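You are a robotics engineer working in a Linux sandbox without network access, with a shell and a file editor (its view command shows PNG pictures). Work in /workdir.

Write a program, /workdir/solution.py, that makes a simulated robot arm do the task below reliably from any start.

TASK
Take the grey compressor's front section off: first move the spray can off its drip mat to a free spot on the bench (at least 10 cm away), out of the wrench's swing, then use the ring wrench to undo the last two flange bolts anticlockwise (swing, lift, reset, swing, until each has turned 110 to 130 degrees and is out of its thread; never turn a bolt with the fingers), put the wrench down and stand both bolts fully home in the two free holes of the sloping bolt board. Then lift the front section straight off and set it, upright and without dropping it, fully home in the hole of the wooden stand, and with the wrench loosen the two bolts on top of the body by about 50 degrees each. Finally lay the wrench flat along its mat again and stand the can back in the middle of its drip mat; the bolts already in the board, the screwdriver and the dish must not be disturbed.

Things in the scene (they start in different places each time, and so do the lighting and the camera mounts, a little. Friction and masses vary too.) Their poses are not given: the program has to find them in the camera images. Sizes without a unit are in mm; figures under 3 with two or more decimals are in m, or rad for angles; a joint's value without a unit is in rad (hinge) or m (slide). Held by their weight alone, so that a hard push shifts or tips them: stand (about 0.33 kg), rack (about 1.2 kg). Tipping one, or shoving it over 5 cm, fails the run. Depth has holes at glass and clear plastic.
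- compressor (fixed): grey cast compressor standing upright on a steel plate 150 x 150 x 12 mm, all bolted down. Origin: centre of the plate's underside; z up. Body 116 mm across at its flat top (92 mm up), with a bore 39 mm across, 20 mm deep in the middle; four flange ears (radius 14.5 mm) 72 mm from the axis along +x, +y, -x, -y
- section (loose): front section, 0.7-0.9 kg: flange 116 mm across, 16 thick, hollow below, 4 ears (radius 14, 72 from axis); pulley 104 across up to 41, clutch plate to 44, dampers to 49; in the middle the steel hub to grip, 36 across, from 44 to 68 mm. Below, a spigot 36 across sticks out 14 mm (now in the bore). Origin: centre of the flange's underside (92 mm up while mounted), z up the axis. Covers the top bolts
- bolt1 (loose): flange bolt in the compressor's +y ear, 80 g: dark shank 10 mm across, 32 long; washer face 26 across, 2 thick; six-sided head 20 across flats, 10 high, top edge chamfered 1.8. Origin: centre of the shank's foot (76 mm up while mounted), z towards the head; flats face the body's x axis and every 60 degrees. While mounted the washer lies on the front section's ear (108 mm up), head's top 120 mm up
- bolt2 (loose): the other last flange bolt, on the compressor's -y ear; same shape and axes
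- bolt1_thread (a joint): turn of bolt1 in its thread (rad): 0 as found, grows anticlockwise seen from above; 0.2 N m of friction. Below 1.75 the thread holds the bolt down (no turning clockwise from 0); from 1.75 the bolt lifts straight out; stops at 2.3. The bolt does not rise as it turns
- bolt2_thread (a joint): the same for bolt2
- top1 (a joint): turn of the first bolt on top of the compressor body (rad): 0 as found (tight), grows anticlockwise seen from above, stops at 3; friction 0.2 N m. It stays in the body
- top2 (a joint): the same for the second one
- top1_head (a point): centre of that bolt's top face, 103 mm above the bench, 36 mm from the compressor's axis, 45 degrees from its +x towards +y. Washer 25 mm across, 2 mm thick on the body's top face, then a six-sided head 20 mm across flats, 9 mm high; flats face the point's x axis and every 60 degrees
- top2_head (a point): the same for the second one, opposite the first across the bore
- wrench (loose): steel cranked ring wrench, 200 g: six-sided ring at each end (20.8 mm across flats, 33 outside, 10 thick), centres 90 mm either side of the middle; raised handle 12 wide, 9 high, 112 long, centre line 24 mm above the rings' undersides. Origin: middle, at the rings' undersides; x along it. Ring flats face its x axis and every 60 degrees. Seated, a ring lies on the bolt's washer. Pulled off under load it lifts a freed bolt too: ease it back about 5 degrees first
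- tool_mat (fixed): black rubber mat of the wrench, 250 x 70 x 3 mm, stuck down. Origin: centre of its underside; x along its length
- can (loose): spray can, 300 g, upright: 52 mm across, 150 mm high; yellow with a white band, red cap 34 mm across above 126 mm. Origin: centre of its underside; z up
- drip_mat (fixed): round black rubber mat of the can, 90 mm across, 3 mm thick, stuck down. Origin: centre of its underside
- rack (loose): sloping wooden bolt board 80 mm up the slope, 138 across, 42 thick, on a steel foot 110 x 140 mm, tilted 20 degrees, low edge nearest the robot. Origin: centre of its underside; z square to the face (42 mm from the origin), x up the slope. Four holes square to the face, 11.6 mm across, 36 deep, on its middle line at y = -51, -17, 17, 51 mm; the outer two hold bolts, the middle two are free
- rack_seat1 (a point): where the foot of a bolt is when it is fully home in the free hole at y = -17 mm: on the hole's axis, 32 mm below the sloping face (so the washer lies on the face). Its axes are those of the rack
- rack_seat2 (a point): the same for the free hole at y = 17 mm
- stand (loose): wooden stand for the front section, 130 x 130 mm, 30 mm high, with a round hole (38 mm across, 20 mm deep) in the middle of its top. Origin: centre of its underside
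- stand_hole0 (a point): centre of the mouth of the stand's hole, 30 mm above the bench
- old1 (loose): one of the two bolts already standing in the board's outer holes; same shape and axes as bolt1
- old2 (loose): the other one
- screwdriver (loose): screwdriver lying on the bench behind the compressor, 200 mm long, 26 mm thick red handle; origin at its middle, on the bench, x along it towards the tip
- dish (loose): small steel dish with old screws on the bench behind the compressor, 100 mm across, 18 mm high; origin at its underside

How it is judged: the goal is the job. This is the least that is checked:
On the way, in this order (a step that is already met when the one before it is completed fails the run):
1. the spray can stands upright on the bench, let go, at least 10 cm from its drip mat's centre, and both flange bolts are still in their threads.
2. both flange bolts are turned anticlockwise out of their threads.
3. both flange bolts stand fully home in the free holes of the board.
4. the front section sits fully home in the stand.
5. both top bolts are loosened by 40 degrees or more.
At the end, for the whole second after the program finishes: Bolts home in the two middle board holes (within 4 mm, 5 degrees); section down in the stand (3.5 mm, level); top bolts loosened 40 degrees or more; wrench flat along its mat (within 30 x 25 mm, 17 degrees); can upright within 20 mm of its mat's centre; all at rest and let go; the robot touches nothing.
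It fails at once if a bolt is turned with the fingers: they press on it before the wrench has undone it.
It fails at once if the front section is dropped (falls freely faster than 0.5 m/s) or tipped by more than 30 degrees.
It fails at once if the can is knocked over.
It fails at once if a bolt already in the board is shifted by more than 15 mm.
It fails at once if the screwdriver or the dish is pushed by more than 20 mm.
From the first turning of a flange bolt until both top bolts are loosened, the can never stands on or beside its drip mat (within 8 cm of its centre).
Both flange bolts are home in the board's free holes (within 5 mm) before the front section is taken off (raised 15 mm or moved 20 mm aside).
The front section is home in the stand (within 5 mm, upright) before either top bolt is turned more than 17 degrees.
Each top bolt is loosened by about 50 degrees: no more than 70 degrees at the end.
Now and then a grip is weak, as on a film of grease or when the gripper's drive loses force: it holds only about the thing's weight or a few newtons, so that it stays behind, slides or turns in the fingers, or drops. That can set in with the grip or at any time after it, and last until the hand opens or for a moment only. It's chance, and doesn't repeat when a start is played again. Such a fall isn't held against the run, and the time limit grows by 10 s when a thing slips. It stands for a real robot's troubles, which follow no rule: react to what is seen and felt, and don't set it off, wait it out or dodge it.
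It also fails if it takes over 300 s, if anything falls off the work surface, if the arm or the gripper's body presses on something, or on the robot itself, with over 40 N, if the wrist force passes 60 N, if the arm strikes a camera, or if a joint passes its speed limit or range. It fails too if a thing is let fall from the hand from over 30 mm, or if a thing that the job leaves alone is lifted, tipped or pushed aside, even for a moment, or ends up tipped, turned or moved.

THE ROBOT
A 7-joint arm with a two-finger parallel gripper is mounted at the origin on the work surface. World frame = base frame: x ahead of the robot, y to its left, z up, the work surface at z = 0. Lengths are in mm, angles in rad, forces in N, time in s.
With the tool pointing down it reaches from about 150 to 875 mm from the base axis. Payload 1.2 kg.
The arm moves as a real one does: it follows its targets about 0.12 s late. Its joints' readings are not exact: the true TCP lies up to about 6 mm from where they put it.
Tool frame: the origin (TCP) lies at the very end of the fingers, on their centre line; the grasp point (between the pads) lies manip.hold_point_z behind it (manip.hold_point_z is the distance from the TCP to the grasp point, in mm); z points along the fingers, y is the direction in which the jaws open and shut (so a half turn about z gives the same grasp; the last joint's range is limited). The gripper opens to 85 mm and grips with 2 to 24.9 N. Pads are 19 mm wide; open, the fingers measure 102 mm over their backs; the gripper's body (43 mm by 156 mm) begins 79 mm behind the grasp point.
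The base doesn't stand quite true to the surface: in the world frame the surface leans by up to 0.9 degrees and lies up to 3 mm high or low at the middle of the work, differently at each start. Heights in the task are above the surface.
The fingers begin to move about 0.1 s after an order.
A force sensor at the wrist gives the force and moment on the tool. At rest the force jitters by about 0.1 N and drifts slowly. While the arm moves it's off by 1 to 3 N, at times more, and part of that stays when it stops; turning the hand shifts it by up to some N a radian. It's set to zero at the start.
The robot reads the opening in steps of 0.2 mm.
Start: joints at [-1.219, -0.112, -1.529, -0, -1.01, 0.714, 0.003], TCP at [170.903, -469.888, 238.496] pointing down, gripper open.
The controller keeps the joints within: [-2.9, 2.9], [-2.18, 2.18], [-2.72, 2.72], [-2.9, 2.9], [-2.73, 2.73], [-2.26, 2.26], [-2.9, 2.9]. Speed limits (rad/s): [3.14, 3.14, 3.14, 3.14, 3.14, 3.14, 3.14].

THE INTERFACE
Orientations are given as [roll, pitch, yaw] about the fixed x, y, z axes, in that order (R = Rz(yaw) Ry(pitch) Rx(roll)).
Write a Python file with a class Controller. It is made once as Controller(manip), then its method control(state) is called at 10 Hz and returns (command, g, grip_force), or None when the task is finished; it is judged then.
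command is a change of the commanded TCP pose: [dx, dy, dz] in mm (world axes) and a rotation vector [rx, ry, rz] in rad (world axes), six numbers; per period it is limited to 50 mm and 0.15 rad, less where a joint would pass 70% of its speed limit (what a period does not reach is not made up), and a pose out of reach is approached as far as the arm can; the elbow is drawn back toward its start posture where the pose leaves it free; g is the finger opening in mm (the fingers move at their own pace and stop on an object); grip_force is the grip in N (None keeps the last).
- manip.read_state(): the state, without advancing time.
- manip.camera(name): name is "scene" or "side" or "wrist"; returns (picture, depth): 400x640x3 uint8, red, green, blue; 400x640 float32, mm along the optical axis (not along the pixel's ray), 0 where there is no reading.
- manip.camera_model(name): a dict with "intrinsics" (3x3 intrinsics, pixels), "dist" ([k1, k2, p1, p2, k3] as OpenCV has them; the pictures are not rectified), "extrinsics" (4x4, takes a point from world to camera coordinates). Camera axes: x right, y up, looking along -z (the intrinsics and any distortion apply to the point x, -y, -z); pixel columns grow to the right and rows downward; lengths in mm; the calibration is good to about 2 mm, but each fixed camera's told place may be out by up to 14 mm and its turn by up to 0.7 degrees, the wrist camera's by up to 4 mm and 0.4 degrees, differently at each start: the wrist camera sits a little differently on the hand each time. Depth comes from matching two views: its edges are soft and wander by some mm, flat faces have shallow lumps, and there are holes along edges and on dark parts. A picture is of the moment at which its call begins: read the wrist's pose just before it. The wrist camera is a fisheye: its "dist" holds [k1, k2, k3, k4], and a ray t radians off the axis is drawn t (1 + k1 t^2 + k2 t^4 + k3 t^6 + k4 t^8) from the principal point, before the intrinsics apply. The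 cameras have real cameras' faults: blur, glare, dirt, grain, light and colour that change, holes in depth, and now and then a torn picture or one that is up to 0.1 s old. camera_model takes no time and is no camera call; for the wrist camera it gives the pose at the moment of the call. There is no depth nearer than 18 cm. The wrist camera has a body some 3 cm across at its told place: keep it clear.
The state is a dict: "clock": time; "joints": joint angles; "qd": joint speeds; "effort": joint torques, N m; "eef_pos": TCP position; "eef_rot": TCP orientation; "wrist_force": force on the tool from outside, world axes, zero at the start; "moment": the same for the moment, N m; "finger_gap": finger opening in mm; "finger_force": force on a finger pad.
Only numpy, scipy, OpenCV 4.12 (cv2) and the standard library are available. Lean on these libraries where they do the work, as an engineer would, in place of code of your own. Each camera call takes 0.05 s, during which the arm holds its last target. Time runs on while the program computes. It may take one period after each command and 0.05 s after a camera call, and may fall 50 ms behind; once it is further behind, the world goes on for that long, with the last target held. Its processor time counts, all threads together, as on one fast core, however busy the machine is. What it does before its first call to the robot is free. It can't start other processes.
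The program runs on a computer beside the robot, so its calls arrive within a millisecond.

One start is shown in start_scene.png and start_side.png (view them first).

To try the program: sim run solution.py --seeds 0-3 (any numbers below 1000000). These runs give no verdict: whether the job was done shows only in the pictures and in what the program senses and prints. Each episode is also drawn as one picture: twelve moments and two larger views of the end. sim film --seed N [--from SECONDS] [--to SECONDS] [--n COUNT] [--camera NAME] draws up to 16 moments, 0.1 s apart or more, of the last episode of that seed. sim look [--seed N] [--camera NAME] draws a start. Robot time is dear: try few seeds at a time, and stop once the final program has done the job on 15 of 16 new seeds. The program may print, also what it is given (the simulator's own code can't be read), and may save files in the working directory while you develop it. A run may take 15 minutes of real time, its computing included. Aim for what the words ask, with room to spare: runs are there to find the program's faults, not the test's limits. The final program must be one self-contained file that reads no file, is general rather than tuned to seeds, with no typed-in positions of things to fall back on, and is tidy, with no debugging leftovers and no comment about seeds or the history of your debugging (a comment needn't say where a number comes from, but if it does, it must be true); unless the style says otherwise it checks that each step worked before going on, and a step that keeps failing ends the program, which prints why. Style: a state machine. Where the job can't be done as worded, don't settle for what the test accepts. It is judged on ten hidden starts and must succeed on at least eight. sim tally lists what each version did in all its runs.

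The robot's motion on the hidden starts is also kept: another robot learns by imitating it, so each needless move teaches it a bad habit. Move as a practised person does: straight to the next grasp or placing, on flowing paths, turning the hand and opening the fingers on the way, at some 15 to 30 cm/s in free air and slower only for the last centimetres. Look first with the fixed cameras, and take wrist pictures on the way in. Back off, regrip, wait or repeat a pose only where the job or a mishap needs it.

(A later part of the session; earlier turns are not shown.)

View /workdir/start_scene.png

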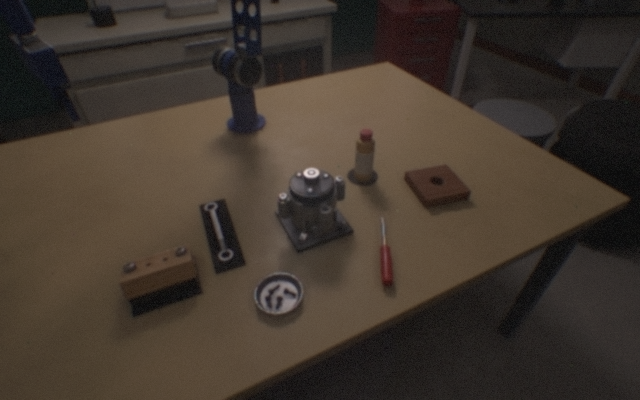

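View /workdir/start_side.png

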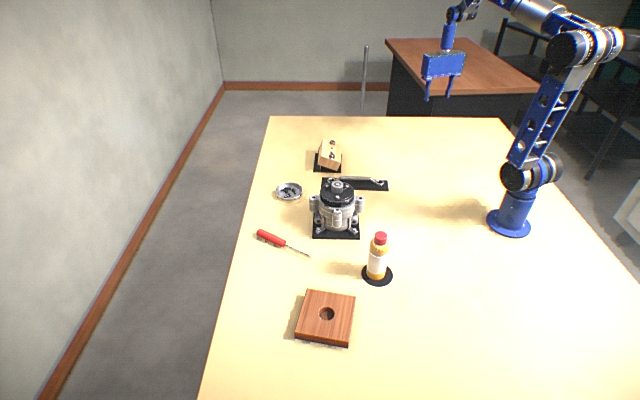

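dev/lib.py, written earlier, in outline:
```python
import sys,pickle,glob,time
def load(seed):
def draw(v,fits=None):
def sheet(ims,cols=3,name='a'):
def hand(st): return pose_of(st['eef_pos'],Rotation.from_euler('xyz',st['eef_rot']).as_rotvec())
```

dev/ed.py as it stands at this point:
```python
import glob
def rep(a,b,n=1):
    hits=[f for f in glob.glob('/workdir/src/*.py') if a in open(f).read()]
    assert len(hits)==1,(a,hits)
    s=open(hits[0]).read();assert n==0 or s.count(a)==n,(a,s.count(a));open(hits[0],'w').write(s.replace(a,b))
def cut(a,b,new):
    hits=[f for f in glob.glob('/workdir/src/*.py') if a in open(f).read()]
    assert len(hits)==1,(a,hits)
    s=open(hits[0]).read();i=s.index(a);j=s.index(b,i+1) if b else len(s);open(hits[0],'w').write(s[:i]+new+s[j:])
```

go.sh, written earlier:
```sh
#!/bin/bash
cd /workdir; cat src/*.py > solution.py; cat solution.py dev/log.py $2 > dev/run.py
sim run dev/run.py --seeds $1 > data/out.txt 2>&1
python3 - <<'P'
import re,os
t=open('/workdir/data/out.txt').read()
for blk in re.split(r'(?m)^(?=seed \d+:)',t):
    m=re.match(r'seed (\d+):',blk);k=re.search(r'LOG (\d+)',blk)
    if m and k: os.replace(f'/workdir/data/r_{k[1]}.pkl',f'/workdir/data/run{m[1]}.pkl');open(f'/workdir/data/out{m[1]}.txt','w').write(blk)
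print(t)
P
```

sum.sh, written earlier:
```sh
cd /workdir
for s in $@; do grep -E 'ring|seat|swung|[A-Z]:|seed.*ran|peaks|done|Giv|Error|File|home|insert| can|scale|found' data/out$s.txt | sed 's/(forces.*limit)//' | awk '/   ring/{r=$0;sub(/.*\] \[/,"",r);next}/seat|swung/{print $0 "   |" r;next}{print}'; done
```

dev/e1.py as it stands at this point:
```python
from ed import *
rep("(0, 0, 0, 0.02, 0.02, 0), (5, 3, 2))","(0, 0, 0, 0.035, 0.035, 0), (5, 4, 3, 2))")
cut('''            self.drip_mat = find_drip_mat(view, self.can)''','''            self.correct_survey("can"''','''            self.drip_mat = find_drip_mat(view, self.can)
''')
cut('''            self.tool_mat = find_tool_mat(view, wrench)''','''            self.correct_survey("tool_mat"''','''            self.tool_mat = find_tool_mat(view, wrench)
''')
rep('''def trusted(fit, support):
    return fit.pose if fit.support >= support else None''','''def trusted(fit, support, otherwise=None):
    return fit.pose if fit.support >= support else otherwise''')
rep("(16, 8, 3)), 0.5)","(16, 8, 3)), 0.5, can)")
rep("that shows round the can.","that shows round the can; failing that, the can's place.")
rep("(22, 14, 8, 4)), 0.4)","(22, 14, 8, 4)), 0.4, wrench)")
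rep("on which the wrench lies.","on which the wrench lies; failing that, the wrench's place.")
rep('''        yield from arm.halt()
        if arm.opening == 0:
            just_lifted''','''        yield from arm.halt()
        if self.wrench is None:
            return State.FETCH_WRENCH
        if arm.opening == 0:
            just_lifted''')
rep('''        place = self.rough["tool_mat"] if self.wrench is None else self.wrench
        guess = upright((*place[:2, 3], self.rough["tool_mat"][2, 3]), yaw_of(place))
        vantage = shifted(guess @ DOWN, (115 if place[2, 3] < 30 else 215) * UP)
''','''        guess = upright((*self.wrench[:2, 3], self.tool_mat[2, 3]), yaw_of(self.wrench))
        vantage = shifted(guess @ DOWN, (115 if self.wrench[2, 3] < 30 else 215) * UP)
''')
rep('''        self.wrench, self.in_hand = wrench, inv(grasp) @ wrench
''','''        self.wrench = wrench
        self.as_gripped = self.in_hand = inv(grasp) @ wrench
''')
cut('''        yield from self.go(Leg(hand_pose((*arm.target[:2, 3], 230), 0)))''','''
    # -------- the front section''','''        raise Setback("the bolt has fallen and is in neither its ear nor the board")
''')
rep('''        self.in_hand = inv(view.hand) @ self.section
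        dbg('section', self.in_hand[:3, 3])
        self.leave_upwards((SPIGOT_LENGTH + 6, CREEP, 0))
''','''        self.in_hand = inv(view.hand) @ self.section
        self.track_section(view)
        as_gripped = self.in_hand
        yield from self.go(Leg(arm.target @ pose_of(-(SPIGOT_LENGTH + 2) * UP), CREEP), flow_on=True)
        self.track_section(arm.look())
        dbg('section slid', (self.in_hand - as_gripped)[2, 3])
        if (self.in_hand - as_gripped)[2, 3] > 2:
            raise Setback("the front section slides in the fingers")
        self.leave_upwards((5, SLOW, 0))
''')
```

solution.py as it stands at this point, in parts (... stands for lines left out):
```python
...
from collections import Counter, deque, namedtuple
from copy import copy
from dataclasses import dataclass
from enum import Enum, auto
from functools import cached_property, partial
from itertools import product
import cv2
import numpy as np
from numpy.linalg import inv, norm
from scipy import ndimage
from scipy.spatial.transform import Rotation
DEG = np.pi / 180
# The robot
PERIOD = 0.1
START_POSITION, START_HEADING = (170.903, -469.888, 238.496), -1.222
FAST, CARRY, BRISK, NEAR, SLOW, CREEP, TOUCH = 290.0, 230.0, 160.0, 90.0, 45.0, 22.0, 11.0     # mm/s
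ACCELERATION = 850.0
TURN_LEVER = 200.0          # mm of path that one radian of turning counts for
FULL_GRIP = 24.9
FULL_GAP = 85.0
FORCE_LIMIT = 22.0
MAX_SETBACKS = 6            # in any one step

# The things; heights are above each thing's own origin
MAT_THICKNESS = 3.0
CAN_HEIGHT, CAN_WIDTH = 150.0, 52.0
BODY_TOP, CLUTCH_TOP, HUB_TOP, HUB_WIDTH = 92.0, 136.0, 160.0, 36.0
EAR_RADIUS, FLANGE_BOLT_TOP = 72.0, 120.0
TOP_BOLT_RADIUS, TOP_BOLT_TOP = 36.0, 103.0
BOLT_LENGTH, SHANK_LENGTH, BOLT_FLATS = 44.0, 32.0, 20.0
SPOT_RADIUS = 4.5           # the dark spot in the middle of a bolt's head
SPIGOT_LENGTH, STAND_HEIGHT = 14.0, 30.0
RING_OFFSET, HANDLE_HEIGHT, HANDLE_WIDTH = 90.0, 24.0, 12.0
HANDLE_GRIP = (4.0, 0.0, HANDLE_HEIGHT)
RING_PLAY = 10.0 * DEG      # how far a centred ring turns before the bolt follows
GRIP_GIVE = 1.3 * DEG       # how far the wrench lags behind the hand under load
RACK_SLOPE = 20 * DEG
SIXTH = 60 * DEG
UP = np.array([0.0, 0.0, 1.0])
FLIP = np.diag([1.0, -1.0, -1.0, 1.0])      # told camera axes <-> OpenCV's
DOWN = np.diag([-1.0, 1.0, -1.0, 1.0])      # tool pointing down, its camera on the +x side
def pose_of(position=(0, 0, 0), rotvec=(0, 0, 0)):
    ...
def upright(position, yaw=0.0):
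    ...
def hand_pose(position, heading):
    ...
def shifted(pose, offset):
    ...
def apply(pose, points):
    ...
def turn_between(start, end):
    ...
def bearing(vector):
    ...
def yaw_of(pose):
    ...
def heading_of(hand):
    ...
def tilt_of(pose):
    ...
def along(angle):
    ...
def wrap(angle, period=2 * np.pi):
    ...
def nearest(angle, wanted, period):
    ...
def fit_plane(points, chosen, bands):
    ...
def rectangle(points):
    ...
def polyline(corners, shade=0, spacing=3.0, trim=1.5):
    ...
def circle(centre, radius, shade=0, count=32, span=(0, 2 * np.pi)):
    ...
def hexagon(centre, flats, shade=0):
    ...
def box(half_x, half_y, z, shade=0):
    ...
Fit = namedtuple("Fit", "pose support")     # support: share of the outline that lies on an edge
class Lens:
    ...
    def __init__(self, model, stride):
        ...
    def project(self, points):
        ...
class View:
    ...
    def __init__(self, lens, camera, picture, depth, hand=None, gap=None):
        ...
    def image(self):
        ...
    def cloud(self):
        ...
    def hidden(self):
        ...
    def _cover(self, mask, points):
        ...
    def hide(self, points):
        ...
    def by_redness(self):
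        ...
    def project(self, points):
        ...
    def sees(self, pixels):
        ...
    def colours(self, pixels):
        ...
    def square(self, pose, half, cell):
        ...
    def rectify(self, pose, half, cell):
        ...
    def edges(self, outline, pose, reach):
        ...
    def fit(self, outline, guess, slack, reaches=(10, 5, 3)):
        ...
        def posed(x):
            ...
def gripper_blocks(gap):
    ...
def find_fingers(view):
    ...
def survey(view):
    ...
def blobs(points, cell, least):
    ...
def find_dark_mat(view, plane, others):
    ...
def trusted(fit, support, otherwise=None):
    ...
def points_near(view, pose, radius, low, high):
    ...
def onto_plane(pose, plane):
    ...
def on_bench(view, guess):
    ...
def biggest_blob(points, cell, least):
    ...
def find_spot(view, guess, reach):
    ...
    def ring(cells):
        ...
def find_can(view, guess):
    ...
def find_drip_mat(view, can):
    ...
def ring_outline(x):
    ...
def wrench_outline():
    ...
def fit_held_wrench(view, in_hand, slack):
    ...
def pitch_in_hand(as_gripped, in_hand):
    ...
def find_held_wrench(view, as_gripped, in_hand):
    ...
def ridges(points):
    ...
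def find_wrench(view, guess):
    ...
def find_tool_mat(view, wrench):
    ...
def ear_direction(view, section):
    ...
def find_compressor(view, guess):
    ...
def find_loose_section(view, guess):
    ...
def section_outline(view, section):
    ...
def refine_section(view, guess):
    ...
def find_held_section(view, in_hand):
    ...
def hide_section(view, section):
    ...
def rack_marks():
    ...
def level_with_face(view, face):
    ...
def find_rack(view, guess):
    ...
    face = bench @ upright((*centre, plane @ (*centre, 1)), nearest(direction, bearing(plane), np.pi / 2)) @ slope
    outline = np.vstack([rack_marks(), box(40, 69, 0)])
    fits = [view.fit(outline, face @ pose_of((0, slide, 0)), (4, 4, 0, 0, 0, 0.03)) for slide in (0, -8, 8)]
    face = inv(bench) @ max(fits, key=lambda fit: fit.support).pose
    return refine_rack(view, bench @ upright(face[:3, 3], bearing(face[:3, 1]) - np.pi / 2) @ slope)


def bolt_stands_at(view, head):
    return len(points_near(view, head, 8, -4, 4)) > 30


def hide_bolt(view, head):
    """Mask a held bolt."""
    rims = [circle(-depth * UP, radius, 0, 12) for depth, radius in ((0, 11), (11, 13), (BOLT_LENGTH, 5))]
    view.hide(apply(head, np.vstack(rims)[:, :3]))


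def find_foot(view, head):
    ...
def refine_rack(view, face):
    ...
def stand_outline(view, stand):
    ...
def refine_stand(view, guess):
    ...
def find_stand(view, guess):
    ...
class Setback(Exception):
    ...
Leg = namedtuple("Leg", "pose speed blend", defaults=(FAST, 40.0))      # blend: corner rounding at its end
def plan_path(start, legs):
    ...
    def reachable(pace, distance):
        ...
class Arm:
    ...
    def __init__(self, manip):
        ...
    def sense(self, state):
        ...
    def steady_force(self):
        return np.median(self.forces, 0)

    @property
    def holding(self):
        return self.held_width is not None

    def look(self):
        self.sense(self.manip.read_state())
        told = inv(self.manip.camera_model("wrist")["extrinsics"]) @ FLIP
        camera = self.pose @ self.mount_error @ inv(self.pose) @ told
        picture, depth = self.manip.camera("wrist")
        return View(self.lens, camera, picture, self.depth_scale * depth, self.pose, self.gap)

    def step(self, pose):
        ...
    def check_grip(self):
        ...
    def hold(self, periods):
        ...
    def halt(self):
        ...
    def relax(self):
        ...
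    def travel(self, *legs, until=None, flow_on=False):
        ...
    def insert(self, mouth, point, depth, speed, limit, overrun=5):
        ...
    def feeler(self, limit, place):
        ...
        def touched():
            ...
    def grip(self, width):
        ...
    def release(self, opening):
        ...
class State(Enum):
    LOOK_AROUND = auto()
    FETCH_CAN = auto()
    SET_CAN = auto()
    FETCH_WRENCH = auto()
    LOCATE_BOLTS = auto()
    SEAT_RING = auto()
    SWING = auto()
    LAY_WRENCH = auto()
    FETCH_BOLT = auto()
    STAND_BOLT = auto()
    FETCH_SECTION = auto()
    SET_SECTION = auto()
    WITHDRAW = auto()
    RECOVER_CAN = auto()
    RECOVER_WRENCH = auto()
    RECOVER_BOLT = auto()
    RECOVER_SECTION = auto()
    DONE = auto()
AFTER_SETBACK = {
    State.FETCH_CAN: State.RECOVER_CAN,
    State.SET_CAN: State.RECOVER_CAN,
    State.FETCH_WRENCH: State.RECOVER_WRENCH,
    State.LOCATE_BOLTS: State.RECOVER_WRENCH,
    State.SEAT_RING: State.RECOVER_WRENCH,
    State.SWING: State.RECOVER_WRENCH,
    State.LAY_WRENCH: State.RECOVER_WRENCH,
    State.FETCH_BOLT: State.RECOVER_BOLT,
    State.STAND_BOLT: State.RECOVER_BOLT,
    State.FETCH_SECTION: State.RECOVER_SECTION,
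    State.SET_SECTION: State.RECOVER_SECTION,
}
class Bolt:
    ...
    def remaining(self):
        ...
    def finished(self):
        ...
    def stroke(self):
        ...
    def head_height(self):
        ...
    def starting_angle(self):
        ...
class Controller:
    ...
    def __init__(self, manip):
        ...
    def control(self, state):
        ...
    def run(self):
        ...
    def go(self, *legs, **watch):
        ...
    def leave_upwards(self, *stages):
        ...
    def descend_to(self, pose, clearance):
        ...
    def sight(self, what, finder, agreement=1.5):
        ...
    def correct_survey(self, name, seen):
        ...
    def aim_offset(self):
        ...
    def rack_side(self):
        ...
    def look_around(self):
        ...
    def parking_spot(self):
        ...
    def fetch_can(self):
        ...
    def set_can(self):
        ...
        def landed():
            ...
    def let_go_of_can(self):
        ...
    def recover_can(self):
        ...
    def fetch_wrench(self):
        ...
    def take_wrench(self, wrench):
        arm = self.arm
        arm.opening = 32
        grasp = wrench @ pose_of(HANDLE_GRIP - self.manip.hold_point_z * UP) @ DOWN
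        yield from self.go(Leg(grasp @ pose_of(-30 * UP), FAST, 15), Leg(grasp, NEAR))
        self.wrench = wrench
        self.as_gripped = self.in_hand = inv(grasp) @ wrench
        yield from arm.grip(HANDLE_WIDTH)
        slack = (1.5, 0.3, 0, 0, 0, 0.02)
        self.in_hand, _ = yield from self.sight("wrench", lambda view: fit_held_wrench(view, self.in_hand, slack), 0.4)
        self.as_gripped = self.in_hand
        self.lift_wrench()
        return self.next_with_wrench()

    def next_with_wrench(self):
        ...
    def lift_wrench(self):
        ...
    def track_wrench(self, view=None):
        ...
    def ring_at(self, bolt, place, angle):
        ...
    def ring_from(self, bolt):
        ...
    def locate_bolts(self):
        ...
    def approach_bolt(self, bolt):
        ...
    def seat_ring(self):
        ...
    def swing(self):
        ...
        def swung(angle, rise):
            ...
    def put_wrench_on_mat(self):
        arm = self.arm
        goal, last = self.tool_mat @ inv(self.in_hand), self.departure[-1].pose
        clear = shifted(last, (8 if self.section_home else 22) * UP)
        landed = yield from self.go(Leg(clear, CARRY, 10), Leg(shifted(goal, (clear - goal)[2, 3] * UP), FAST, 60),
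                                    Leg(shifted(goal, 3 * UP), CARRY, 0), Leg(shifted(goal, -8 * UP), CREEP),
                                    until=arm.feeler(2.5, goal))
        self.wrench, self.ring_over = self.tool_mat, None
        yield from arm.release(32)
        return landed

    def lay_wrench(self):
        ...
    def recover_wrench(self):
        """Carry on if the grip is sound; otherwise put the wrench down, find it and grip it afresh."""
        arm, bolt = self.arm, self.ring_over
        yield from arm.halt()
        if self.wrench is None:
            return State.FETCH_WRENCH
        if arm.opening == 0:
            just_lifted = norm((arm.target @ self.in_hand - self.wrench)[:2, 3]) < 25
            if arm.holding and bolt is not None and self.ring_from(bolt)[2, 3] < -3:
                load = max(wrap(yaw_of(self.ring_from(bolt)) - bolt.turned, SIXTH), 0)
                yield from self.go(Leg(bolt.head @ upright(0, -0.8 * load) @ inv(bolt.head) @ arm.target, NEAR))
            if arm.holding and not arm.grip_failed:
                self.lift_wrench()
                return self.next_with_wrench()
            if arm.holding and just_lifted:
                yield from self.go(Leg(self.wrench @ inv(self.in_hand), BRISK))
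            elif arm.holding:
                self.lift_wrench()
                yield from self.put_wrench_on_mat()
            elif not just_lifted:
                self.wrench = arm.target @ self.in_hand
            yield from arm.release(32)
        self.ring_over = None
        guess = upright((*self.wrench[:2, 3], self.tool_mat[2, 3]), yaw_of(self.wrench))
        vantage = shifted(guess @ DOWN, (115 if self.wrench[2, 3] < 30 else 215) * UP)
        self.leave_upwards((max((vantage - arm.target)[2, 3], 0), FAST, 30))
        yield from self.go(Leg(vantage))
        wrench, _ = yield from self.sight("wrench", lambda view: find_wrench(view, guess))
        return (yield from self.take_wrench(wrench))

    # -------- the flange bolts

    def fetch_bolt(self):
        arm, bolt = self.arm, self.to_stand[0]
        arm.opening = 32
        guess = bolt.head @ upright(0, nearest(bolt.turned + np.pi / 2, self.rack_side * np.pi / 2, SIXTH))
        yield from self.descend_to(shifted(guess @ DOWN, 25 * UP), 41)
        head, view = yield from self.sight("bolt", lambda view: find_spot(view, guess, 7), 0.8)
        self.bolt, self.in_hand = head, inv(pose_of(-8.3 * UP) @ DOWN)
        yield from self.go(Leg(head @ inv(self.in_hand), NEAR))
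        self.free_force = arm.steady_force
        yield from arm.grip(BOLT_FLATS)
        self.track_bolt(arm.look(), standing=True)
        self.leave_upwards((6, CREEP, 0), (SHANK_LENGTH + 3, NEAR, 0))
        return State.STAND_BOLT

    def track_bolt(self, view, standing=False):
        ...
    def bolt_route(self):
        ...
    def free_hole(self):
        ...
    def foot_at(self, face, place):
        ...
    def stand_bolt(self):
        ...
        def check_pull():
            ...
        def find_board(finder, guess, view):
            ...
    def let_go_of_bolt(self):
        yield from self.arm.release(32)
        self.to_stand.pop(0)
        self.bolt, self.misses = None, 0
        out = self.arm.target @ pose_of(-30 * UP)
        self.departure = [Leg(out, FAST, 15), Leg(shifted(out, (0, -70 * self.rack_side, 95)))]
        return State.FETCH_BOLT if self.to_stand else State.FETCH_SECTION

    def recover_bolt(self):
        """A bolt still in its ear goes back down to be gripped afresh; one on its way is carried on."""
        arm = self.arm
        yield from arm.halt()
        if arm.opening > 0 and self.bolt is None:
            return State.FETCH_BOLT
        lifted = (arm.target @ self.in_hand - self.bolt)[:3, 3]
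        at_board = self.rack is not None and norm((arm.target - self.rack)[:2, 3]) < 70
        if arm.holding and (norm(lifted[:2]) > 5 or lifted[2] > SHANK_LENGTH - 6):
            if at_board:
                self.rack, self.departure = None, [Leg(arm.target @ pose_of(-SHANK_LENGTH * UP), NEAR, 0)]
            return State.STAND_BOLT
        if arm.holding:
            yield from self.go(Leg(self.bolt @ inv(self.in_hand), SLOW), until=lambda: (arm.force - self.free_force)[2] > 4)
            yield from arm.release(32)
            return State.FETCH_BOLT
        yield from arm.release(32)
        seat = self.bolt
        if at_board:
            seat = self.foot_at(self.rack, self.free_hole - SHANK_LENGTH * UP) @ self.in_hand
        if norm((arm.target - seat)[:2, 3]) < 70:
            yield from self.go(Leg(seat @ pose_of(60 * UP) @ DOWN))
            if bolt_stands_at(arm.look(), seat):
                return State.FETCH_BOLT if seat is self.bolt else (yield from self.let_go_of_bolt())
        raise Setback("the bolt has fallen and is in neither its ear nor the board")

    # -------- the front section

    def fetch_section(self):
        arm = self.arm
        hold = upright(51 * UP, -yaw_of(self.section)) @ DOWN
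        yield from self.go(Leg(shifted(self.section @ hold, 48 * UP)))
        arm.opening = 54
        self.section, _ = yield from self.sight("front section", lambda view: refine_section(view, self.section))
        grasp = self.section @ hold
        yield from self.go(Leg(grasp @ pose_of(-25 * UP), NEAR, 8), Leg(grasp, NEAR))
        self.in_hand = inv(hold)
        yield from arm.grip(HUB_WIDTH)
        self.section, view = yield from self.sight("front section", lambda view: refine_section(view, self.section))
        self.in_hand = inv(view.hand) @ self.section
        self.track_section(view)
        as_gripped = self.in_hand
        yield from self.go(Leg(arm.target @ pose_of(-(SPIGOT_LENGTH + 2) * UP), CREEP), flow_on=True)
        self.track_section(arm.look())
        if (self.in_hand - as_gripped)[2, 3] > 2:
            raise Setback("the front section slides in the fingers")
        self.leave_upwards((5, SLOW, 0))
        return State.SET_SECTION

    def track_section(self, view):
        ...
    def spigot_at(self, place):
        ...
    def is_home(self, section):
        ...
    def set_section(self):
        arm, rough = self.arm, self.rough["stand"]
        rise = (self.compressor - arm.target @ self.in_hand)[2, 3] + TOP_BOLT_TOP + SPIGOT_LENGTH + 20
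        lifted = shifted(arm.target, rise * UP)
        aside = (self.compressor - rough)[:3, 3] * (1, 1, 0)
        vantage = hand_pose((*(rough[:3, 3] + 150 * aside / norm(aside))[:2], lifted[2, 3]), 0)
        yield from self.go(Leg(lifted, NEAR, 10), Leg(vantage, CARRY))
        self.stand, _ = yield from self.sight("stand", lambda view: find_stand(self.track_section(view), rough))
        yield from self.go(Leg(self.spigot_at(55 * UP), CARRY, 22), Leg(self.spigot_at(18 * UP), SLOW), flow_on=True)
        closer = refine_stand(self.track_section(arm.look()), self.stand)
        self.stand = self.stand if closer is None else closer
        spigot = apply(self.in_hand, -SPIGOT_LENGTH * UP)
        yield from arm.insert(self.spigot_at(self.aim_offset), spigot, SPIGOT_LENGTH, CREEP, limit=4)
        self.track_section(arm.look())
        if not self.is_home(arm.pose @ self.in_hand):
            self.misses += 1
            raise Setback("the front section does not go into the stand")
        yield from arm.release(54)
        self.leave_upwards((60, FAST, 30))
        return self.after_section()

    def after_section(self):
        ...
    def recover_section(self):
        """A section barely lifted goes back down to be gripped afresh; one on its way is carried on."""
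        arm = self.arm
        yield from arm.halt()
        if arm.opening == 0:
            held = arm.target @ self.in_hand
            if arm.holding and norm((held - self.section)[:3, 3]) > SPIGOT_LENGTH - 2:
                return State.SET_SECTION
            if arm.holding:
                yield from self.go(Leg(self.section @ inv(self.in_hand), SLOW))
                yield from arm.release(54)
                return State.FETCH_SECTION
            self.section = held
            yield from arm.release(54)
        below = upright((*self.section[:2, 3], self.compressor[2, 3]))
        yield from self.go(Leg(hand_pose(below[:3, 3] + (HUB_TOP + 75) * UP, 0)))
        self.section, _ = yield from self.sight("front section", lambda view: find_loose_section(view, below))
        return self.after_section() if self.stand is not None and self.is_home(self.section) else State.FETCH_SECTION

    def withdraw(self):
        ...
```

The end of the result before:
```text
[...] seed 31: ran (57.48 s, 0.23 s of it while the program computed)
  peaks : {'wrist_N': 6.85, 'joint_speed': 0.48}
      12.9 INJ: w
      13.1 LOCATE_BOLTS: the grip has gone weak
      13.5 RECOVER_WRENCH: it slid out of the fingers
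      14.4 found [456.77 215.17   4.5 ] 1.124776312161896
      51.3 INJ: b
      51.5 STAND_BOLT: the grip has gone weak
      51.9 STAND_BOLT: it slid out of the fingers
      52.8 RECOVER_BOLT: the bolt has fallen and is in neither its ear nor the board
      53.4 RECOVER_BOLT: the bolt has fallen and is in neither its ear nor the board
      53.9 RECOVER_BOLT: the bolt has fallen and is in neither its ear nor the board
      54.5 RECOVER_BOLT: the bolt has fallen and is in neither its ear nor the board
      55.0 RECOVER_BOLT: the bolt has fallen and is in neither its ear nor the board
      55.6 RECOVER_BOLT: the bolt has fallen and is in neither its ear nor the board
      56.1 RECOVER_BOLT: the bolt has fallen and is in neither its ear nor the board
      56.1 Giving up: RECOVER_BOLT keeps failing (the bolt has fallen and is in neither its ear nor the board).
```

```bash
cd /workdir; cat > dev/t16.py <<'E'
from lib import *
ims=[]
for sd,t in((28,15.9),(30,52.7),(31,52.8),(29,60.9)):
    V,S,P=load(sd);v=[v for v in V if v.t<=t+.06][-1];ims+=[draw(v),cv2.applyColorMap(np.clip((v.depth-170)*2,0,255).astype('u1'),cv2.COLORMAP_JET)]
sheet(ims,2)
trace(S,59.8,61)
E
python3 dev/t16.py; cp `ls -t pics/film_*_29.png | head -1` pics/b.png
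```

View /workdir/pics/a.png

View /workdir/pics/b.png

```text
59.87 568.4 348.3  87.4 h85.7 |e   0.1  -0.1   4.2 |r  -0.0  -0.0  -0.0 |F  -0.7   0.9  -0.1 |M   0.25   0.02  -0.02 |19.6 25.3
59.97 569.6 348.2  83.8 h85.7 |e   0.1  -0.1   4.9 |r  -0.0  -0.0  -0.0 |F  -1.0   0.8  -0.7 |M   0.21   0.01  -0.01 |19.6 25.3
60.07 571.0 348.0  79.5 h85.7 |e   0.0  -0.0   4.9 |r  -0.0  -0.0   0.0 |F  -0.7   0.9  -0.1 |M   0.20  -0.01  -0.00 |19.6 25.3
60.17 573.0 348.1  75.7 h85.7 |e   0.4  -0.6   5.2 |r  -0.1  -0.1  -0.0 |F  -0.5   0.3   0.2 |M   0.16  -0.01  -0.03 |24.0 0.0
60.27 573.5 347.5  72.6 h85.7 |e  -0.6   0.6  -3.1 |r   0.1   0.1  -0.0 |F  -0.6   0.9  -0.4 |M   0.19   0.00  -0.03 |24.9 0.0
60.37 573.6 347.8  72.9 h85.7 |e  -0.2   0.3  -4.3 |r   0.0   0.0   0.0 |F  -0.5   0.4   0.5 |M   0.14  -0.04  -0.03 |24.9 0.0
60.47 572.5 346.7  73.9 h85.6 |e  -1.4   1.0  -7.3 |r   0.1   0.2  -0.0 |F  -0.8   0.2   0.1 |M   0.15  -0.02  -0.01 |16.9 0.0
60.57 570.4 346.1  77.3 h85.6 |e  -2.2   1.7 -10.4 |r   0.2   0.3  -0.0 |F  -0.6   0.5  -0.3 |M   0.15  -0.02  -0.03 |4.6 0.0
60.67 569.2 346.9  81.6 h85.7 |e   0.7  -0.3   4.4 |r  -0.1  -0.1   0.0 |F  -0.6   0.6   0.8 |M   0.13  -0.02  -0.02 |0.5 0.0
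60.77 569.0 347.1  80.4 h85.7 |e   0.8   0.4   3.4 |r  -0.0  -0.1   0.1 |F  -0.7   0.7  -0.3 |M   0.14  -0.01  -0.02 |0.5 0.0
60.87 570.1 346.6  79.9 h85.7 |e   0.4  -0.5   2.5 |r  -0.1  -0.1   0.0 |F  -0.5   0.1   0.1 |M   0.13   0.01  -0.02 |8.5 0.0
60.97 570.2 346.8  79.6 h85.7 |e   0.2  -0.1  -0.3 |r  -0.0  -0.0  -0.0 |F  -0.7   0.5   0.3 |M   0.15  -0.03  -0.02 |20.8 0.0
```

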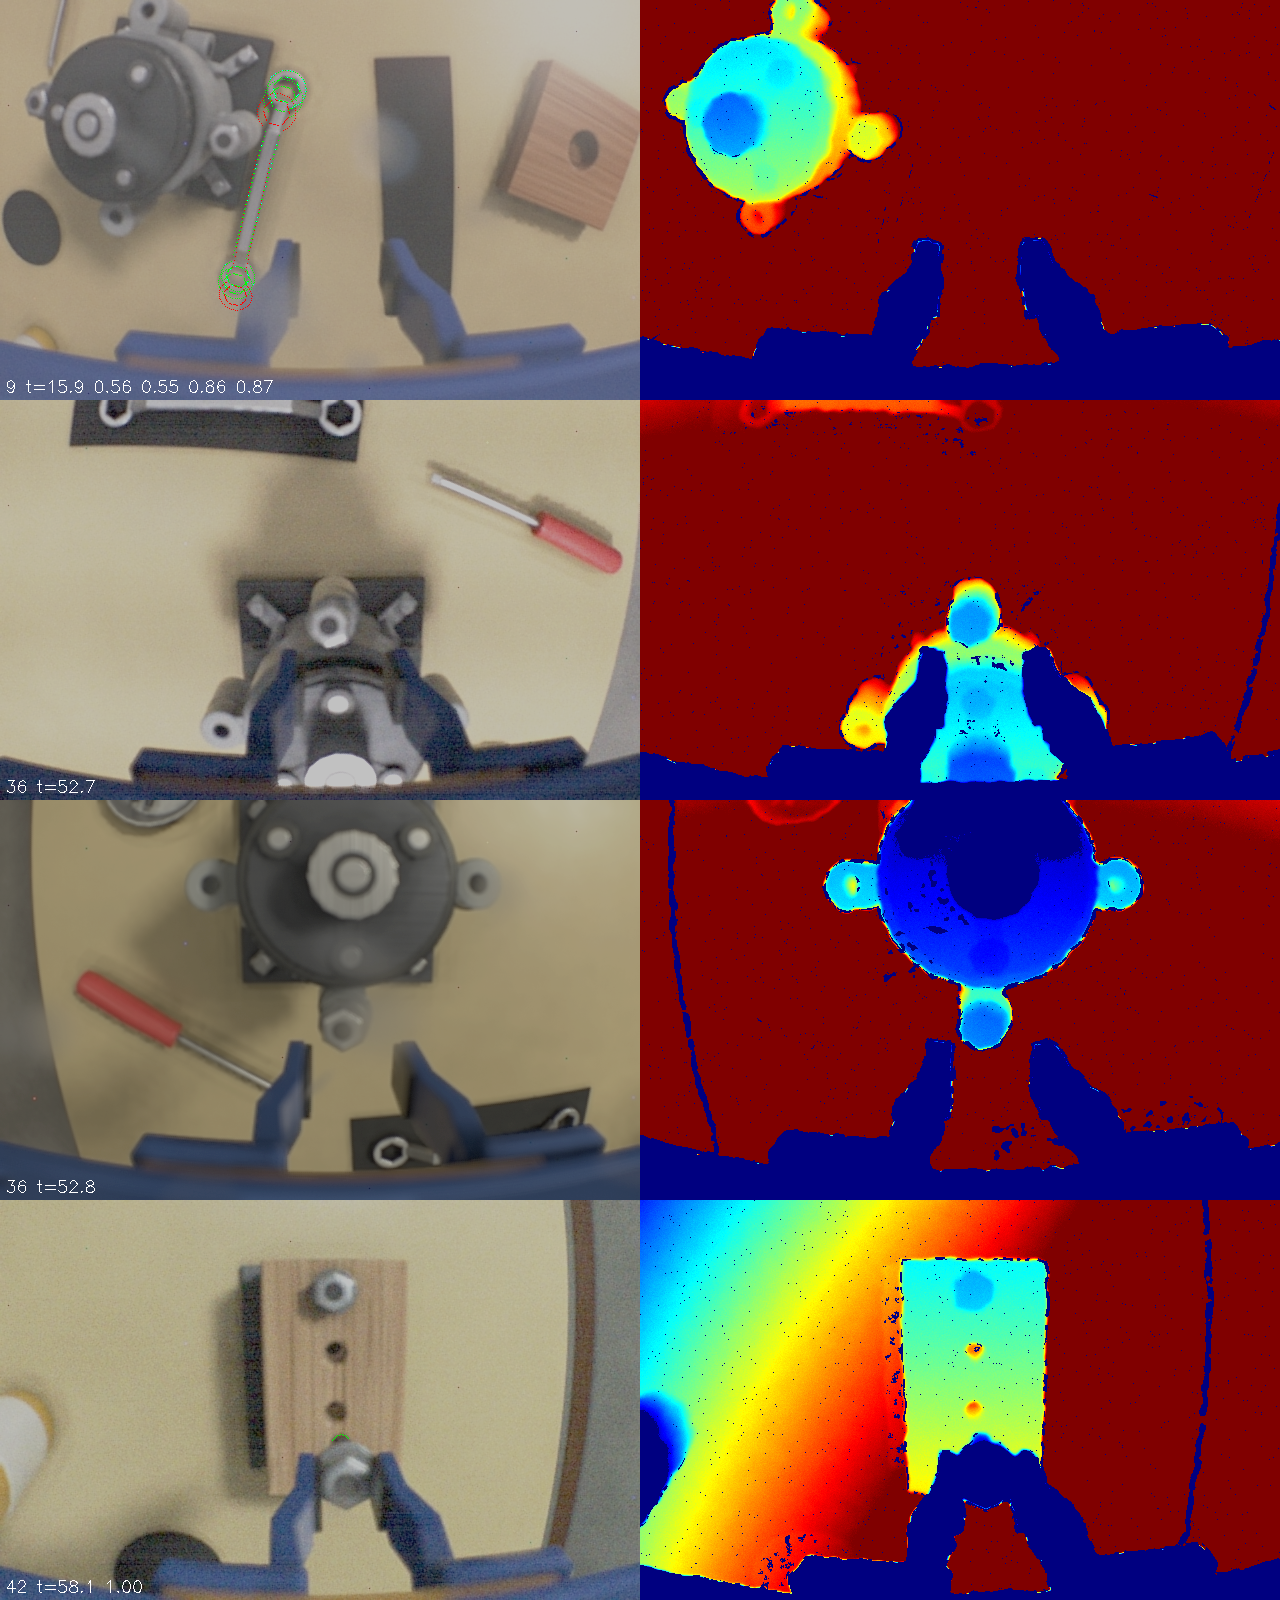

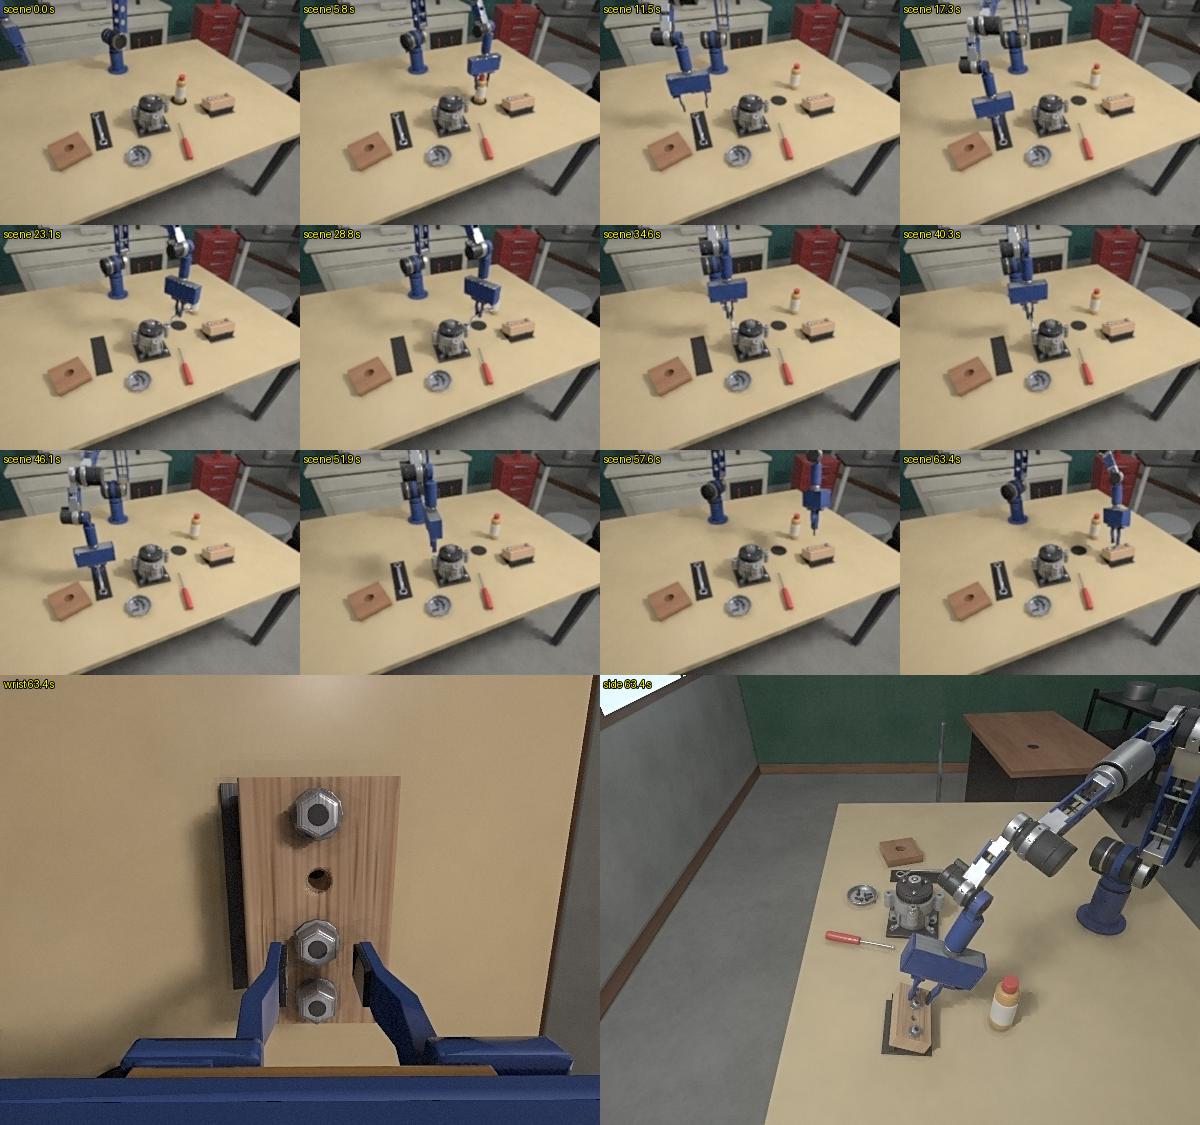

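```bash
cd /workdir; cat > dev/e1.py <<'E'
from ed import *
cut("def bolt_stands_at","def hide_bolt",'''def find_standing_bolt(view, seated):
    """The head of a bolt that has dropped into a hole, perhaps not as far as the pose `seated`."""
    points = points_near(view, seated, 9, -4, SHANK_LENGTH + 4)
    return seated @ pose_of(np.percentile(points[:, 2], 65) * UP) if len(points) > 30 else None


''')
rep('''        yield from self.descend_to(shifted(guess @ DOWN, 25 * UP), 41)''','''        guess = guess if self.bolt is None else self.bolt
        yield from self.descend_to(guess @ pose_of(25 * UP) @ DOWN, 41)''')
rep('''        self.leave_upwards((6, CREEP, 0), (SHANK_LENGTH + 3, NEAR, 0))
''','''        self.departure = [Leg(arm.backed_off(6), CREEP, 0), Leg(arm.backed_off(SHANK_LENGTH + 3), NEAR, 0)]
''')
rep('''    def look(self):''','''    def backed_off(self, distance):
        return self.target @ pose_of(-distance * UP)

    def look(self):''')
rep("self.arm.target @ pose_of(-30 * UP)","self.arm.backed_off(30)")
rep("arm.target @ pose_of(-(SPIGOT_LENGTH + 2) * UP)","arm.backed_off(SPIGOT_LENGTH + 2)")
cut("    def recover_bolt","    # -------- the front section",'''    def recover_bolt(self):
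        """A bolt barely lifted goes back down to be gripped afresh; one on its way is carried on."""
        arm = self.arm
        yield from arm.halt()
        if self.bolt is None:
            return State.FETCH_BOLT
        at_board = self.rack is not None and norm((arm.target - self.rack)[:2, 3]) < 70
        if arm.holding and norm((arm.target @ self.in_hand - self.bolt)[:3, 3]) > SHANK_LENGTH - 6:
            self.departure = [Leg(arm.backed_off(SHANK_LENGTH), NEAR, 0)] if at_board else []
            return State.STAND_BOLT
        if arm.holding:
            yield from self.go(Leg(self.bolt @ inv(self.in_hand), SLOW),
                               until=lambda: (arm.force - self.free_force)[2] > 4)
            yield from arm.release(SMALL_GAP)
            return State.FETCH_BOLT
        yield from arm.release(SMALL_GAP)
        seated = self.foot_at(self.rack, self.free_hole - SHANK_LENGTH * UP) @ self.in_hand if at_board else self.in_ear
        if norm((arm.target - seated)[:2, 3]) > 70:
            raise Setback("the bolt has fallen on the way, and a lying bolt cannot be picked up")
        yield from self.go(Leg(seated @ pose_of(70 * UP) @ DOWN))
        self.bolt, _ = yield from self.sight("fallen bolt", lambda view: find_standing_bolt(view, seated))
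        dbg('found', (inv(seated) @ self.bolt)[2, 3])
        if at_board and (inv(seated) @ self.bolt)[2, 3] < 2.5:
            return (yield from self.let_go_of_bolt())
        return State.FETCH_BOLT

''')
rep('''        guess = bolt.head @ upright(0, nearest(bolt.turned + np.pi / 2, self.rack_side * np.pi / 2, SIXTH))
        guess = guess if''','''        guess = self.in_ear if''')
rep('''    def fetch_bolt(self):
        arm, bolt = self.arm, self.to_stand[0]
''','''    @property
    def in_ear(self):
        """The head of the next bolt to take out, x towards the corner that points most nearly to the board."""
        bolt = self.to_stand[0]
        return bolt.head @ upright(0, nearest(bolt.turned + np.pi / 2, self.rack_side * np.pi / 2, SIXTH))

    def fetch_bolt(self):
        arm = self.arm
''')
rep("shifted(bolt.head, (head - guess)","shifted(self.to_stand[0].head, (head - guess)")
rep("release(32)","release(SMALL_GAP)",0);rep("opening = 32","opening = SMALL_GAP",0)
rep("release(54)","release(HUB_GAP)",0);rep("opening = 54","opening = HUB_GAP",0)
rep("FULL_GAP = 85.0","FULL_GAP, HUB_GAP, SMALL_GAP = 85.0, 54.0, 32.0")
rep('''        dbg('found', wrench[:3, 3], tilt_of(wrench) / DEG)
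        return (yield from self.take_wrench(wrench))
''','''        dbg('found', wrench[:3, 3], tilt_of(wrench) / DEG)
        if norm((wrench - self.rough["compressor"])[:2, 3]) < 165 and (wrench - guess)[2, 3] < 60:
            return (yield from self.free_wrench(wrench))
        return (yield from self.take_wrench(wrench))

    def free_wrench(self, wrench):
        """Move a wrench that fell beside the compressor to its mat, the hand leaning back to stay clear."""
        arm = self.arm
        pads = wrench @ pose_of((-10, 0, HANDLE_HEIGHT), (0, -40 * DEG, 0))
        grasp = pads @ pose_of(-self.manip.hold_point_z * UP) @ DOWN
        beside = grasp @ pose_of(-40 * UP)
        yield from self.go(Leg(shifted(beside, 150 * UP)), Leg(beside, BRISK, 15), Leg(grasp, SLOW))
        self.wrench, self.in_hand = wrench, inv(grasp) @ wrench
        yield from arm.grip(HANDLE_WIDTH)
        arm.grip_failed = True      # no grip to work with
        self.lift_wrench()
        yield from self.put_wrench_on_mat()
        return State.RECOVER_WRENCH
''')
E
python3 dev/e1.py
S="28 29 30 31"; dev/go.sh ${S// /,} dev/inj2.py >/dev/null;  bash dev/sum.sh $S | grep -v -E 'swung|seat|scale'
```

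```text
seed 28: ran (33.77 s, 0.62 s of it while the program computed)
  peaks : {'wrist_N': 17.0, 'joint_speed': 0.53}
      14.2 INJ: w
      14.4 LOCATE_BOLTS: the grip has gone weak
      14.8 RECOVER_WRENCH: it slid out of the fingers
      16.1 found [477.79 -42.07  -0.59] 23.166108459893284
      26.0 RECOVER_WRENCH: cannot see the wrench
      27.3 RECOVER_WRENCH: cannot see the wrench
      28.6 RECOVER_WRENCH: cannot see the wrench
      29.9 RECOVER_WRENCH: cannot see the wrench
      31.2 RECOVER_WRENCH: cannot see the wrench
      32.5 RECOVER_WRENCH: cannot see the wrench
      32.5 Giving up: RECOVER_WRENCH keeps failing (cannot see the wrench).
seed 29: ran (66.13 s, 0.28 s of it while the program computed)
  peaks : {'wrist_N': 7.49, 'joint_speed': 0.46}
      14.2 INJ: w
      14.4 LOCATE_BOLTS: the grip has gone weak
      14.8 RECOVER_WRENCH: it slid out of the fingers
      15.7 found [ 517.23 -225.85    8.72] 0.8489355647322894
      50.3 STAND_BOLT: the grip has gone weak
      53.4 INJ: b
      53.6 STAND_BOLT: the grip has gone weak
      54.0 STAND_BOLT: it slid out of the fingers
      54.9 found 0.7674046873726184
      60.9 lean [ 0.09 -0.49]
      62.7 INJ: b2
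      62.9 STAND_BOLT: the grip has gone weak
      63.3 STAND_BOLT: it slid out of the fingers
      63.6 RECOVER_BOLT: the bolt has fallen on the way, and a lying bolt cannot be picked up
      63.8 RECOVER_BOLT: the bolt has fallen on the way, and a lying bolt cannot be picked up
      64.0 RECOVER_BOLT: the bolt has fallen on the way, and a lying bolt cannot be picked up
      64.2 RECOVER_BOLT: the bolt has fallen on the way, and a lying bolt cannot be picked up
      64.4 RECOVER_BOLT: the bolt has fallen on the way, and a lying bolt cannot be picked up
      64.6 RECOVER_BOLT: the bolt has fallen on the way, and a lying bolt cannot be picked up
      64.8 RECOVER_BOLT: the bolt has fallen on the way, and a lying bolt cannot be picked up
      64.8 Giving up: RECOVER_BOLT keeps failing (the bolt has fallen on the way, and a lying bolt cannot be picked up).
seed 30: ran (88.87 s, 0.27 s of it while the program computed)
  peaks : {'wrist_N': 11.94, 'joint_speed': 0.48}
      12.9 INJ: w
      13.1 LOCATE_BOLTS: the grip has gone weak
      13.5 RECOVER_WRENCH: it slid out of the fingers
      14.4 found [475.81 216.42   0.32] 0.5979808412557536
      32.2 SEAT_RING: the ring does not go on the bolt
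      36.7 found [471.69 212.75  -0.16] 0.6239459510482491
      39.2 SEAT_RING: the grip has gone weak
      41.6 found [471.57 212.72   0.02] 0.6128246904357653
      76.9 INJ: b
      77.1 STAND_BOLT: the grip has gone weak
      77.5 STAND_BOLT: it slid out of the fingers
      78.4 found 15.226649085112953
      83.5 lean [0.07 4.42]
      85.5 INJ: b2
      85.7 STAND_BOLT: the grip has gone weak
      86.1 STAND_BOLT: it slid out of the fingers
      86.4 RECOVER_BOLT: the bolt has fallen on the way, and a lying bolt cannot be picked up
      86.6 RECOVER_BOLT: the bolt has fallen on the way, and a lying bolt cannot be picked up
      86.8 RECOVER_BOLT: the bolt has fallen on the way, and a lying bolt cannot be picked up
      87.0 RECOVER_BOLT: the bolt has fallen on the way, and a lying bolt cannot be picked up
      87.2 RECOVER_BOLT: the bolt has fallen on the way, and a lying bolt cannot be picked up
      87.4 RECOVER_BOLT: the bolt has fallen on the way, and a lying bolt cannot be picked up
      87.6 RECOVER_BOLT: the bolt has fallen on the way, and a lying bolt cannot be picked up
      87.6 Giving up: RECOVER_BOLT keeps failing (the bolt has fallen on the way, and a lying bolt cannot be picked up).
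seed 31: ran (125.28 s, 0.28 s of it while the program computed)
  peaks : {'wrist_N': 8.4, 'joint_speed': 0.48}
      12.2 LOCATE_BOLTS: the grip has gone weak
      13.9 found [453.07 211.99   4.29] 1.1329926776767432
      16.4 INJ: w
      16.6 LOCATE_BOLTS: the grip has gone weak
      17.0 RECOVER_WRENCH: it slid out of the fingers
      17.9 found [457.05 214.63   4.57] 1.120338210353476
      54.5 INJ: b
      54.7 STAND_BOLT: the grip has gone weak
      55.1 STAND_BOLT: it slid out of the fingers
      56.0 found 15.457321421572175
      61.7 lean [-0.03 -4.7 ]
      63.9 INJ: b2
      64.1 STAND_BOLT: the grip has gone weak
      65.2 lean [ 0.95 -1.94]
      68.1 insert [  5.52   1.17 -35.36]
      74.4 lean [0.59 0.15]
      77.2 insert [ -0.51  -0.15 -31.98]
      82.4 section slid 1.1969887570959514
      84.1 INJ: s
      84.3 SET_SECTION: the grip has gone weak
      84.7 SET_SECTION: it slid out of the fingers
      85.8 found [582.98 225.51  21.72] 14.690470903613745
      89.3 section slid -0.06482567917744575
      95.4 home? [ 0.65  0.27 29.65] 0.6092478430846022
     123.9 can [ 0.92 -0.68  0.18]
     123.9 Job done.
```

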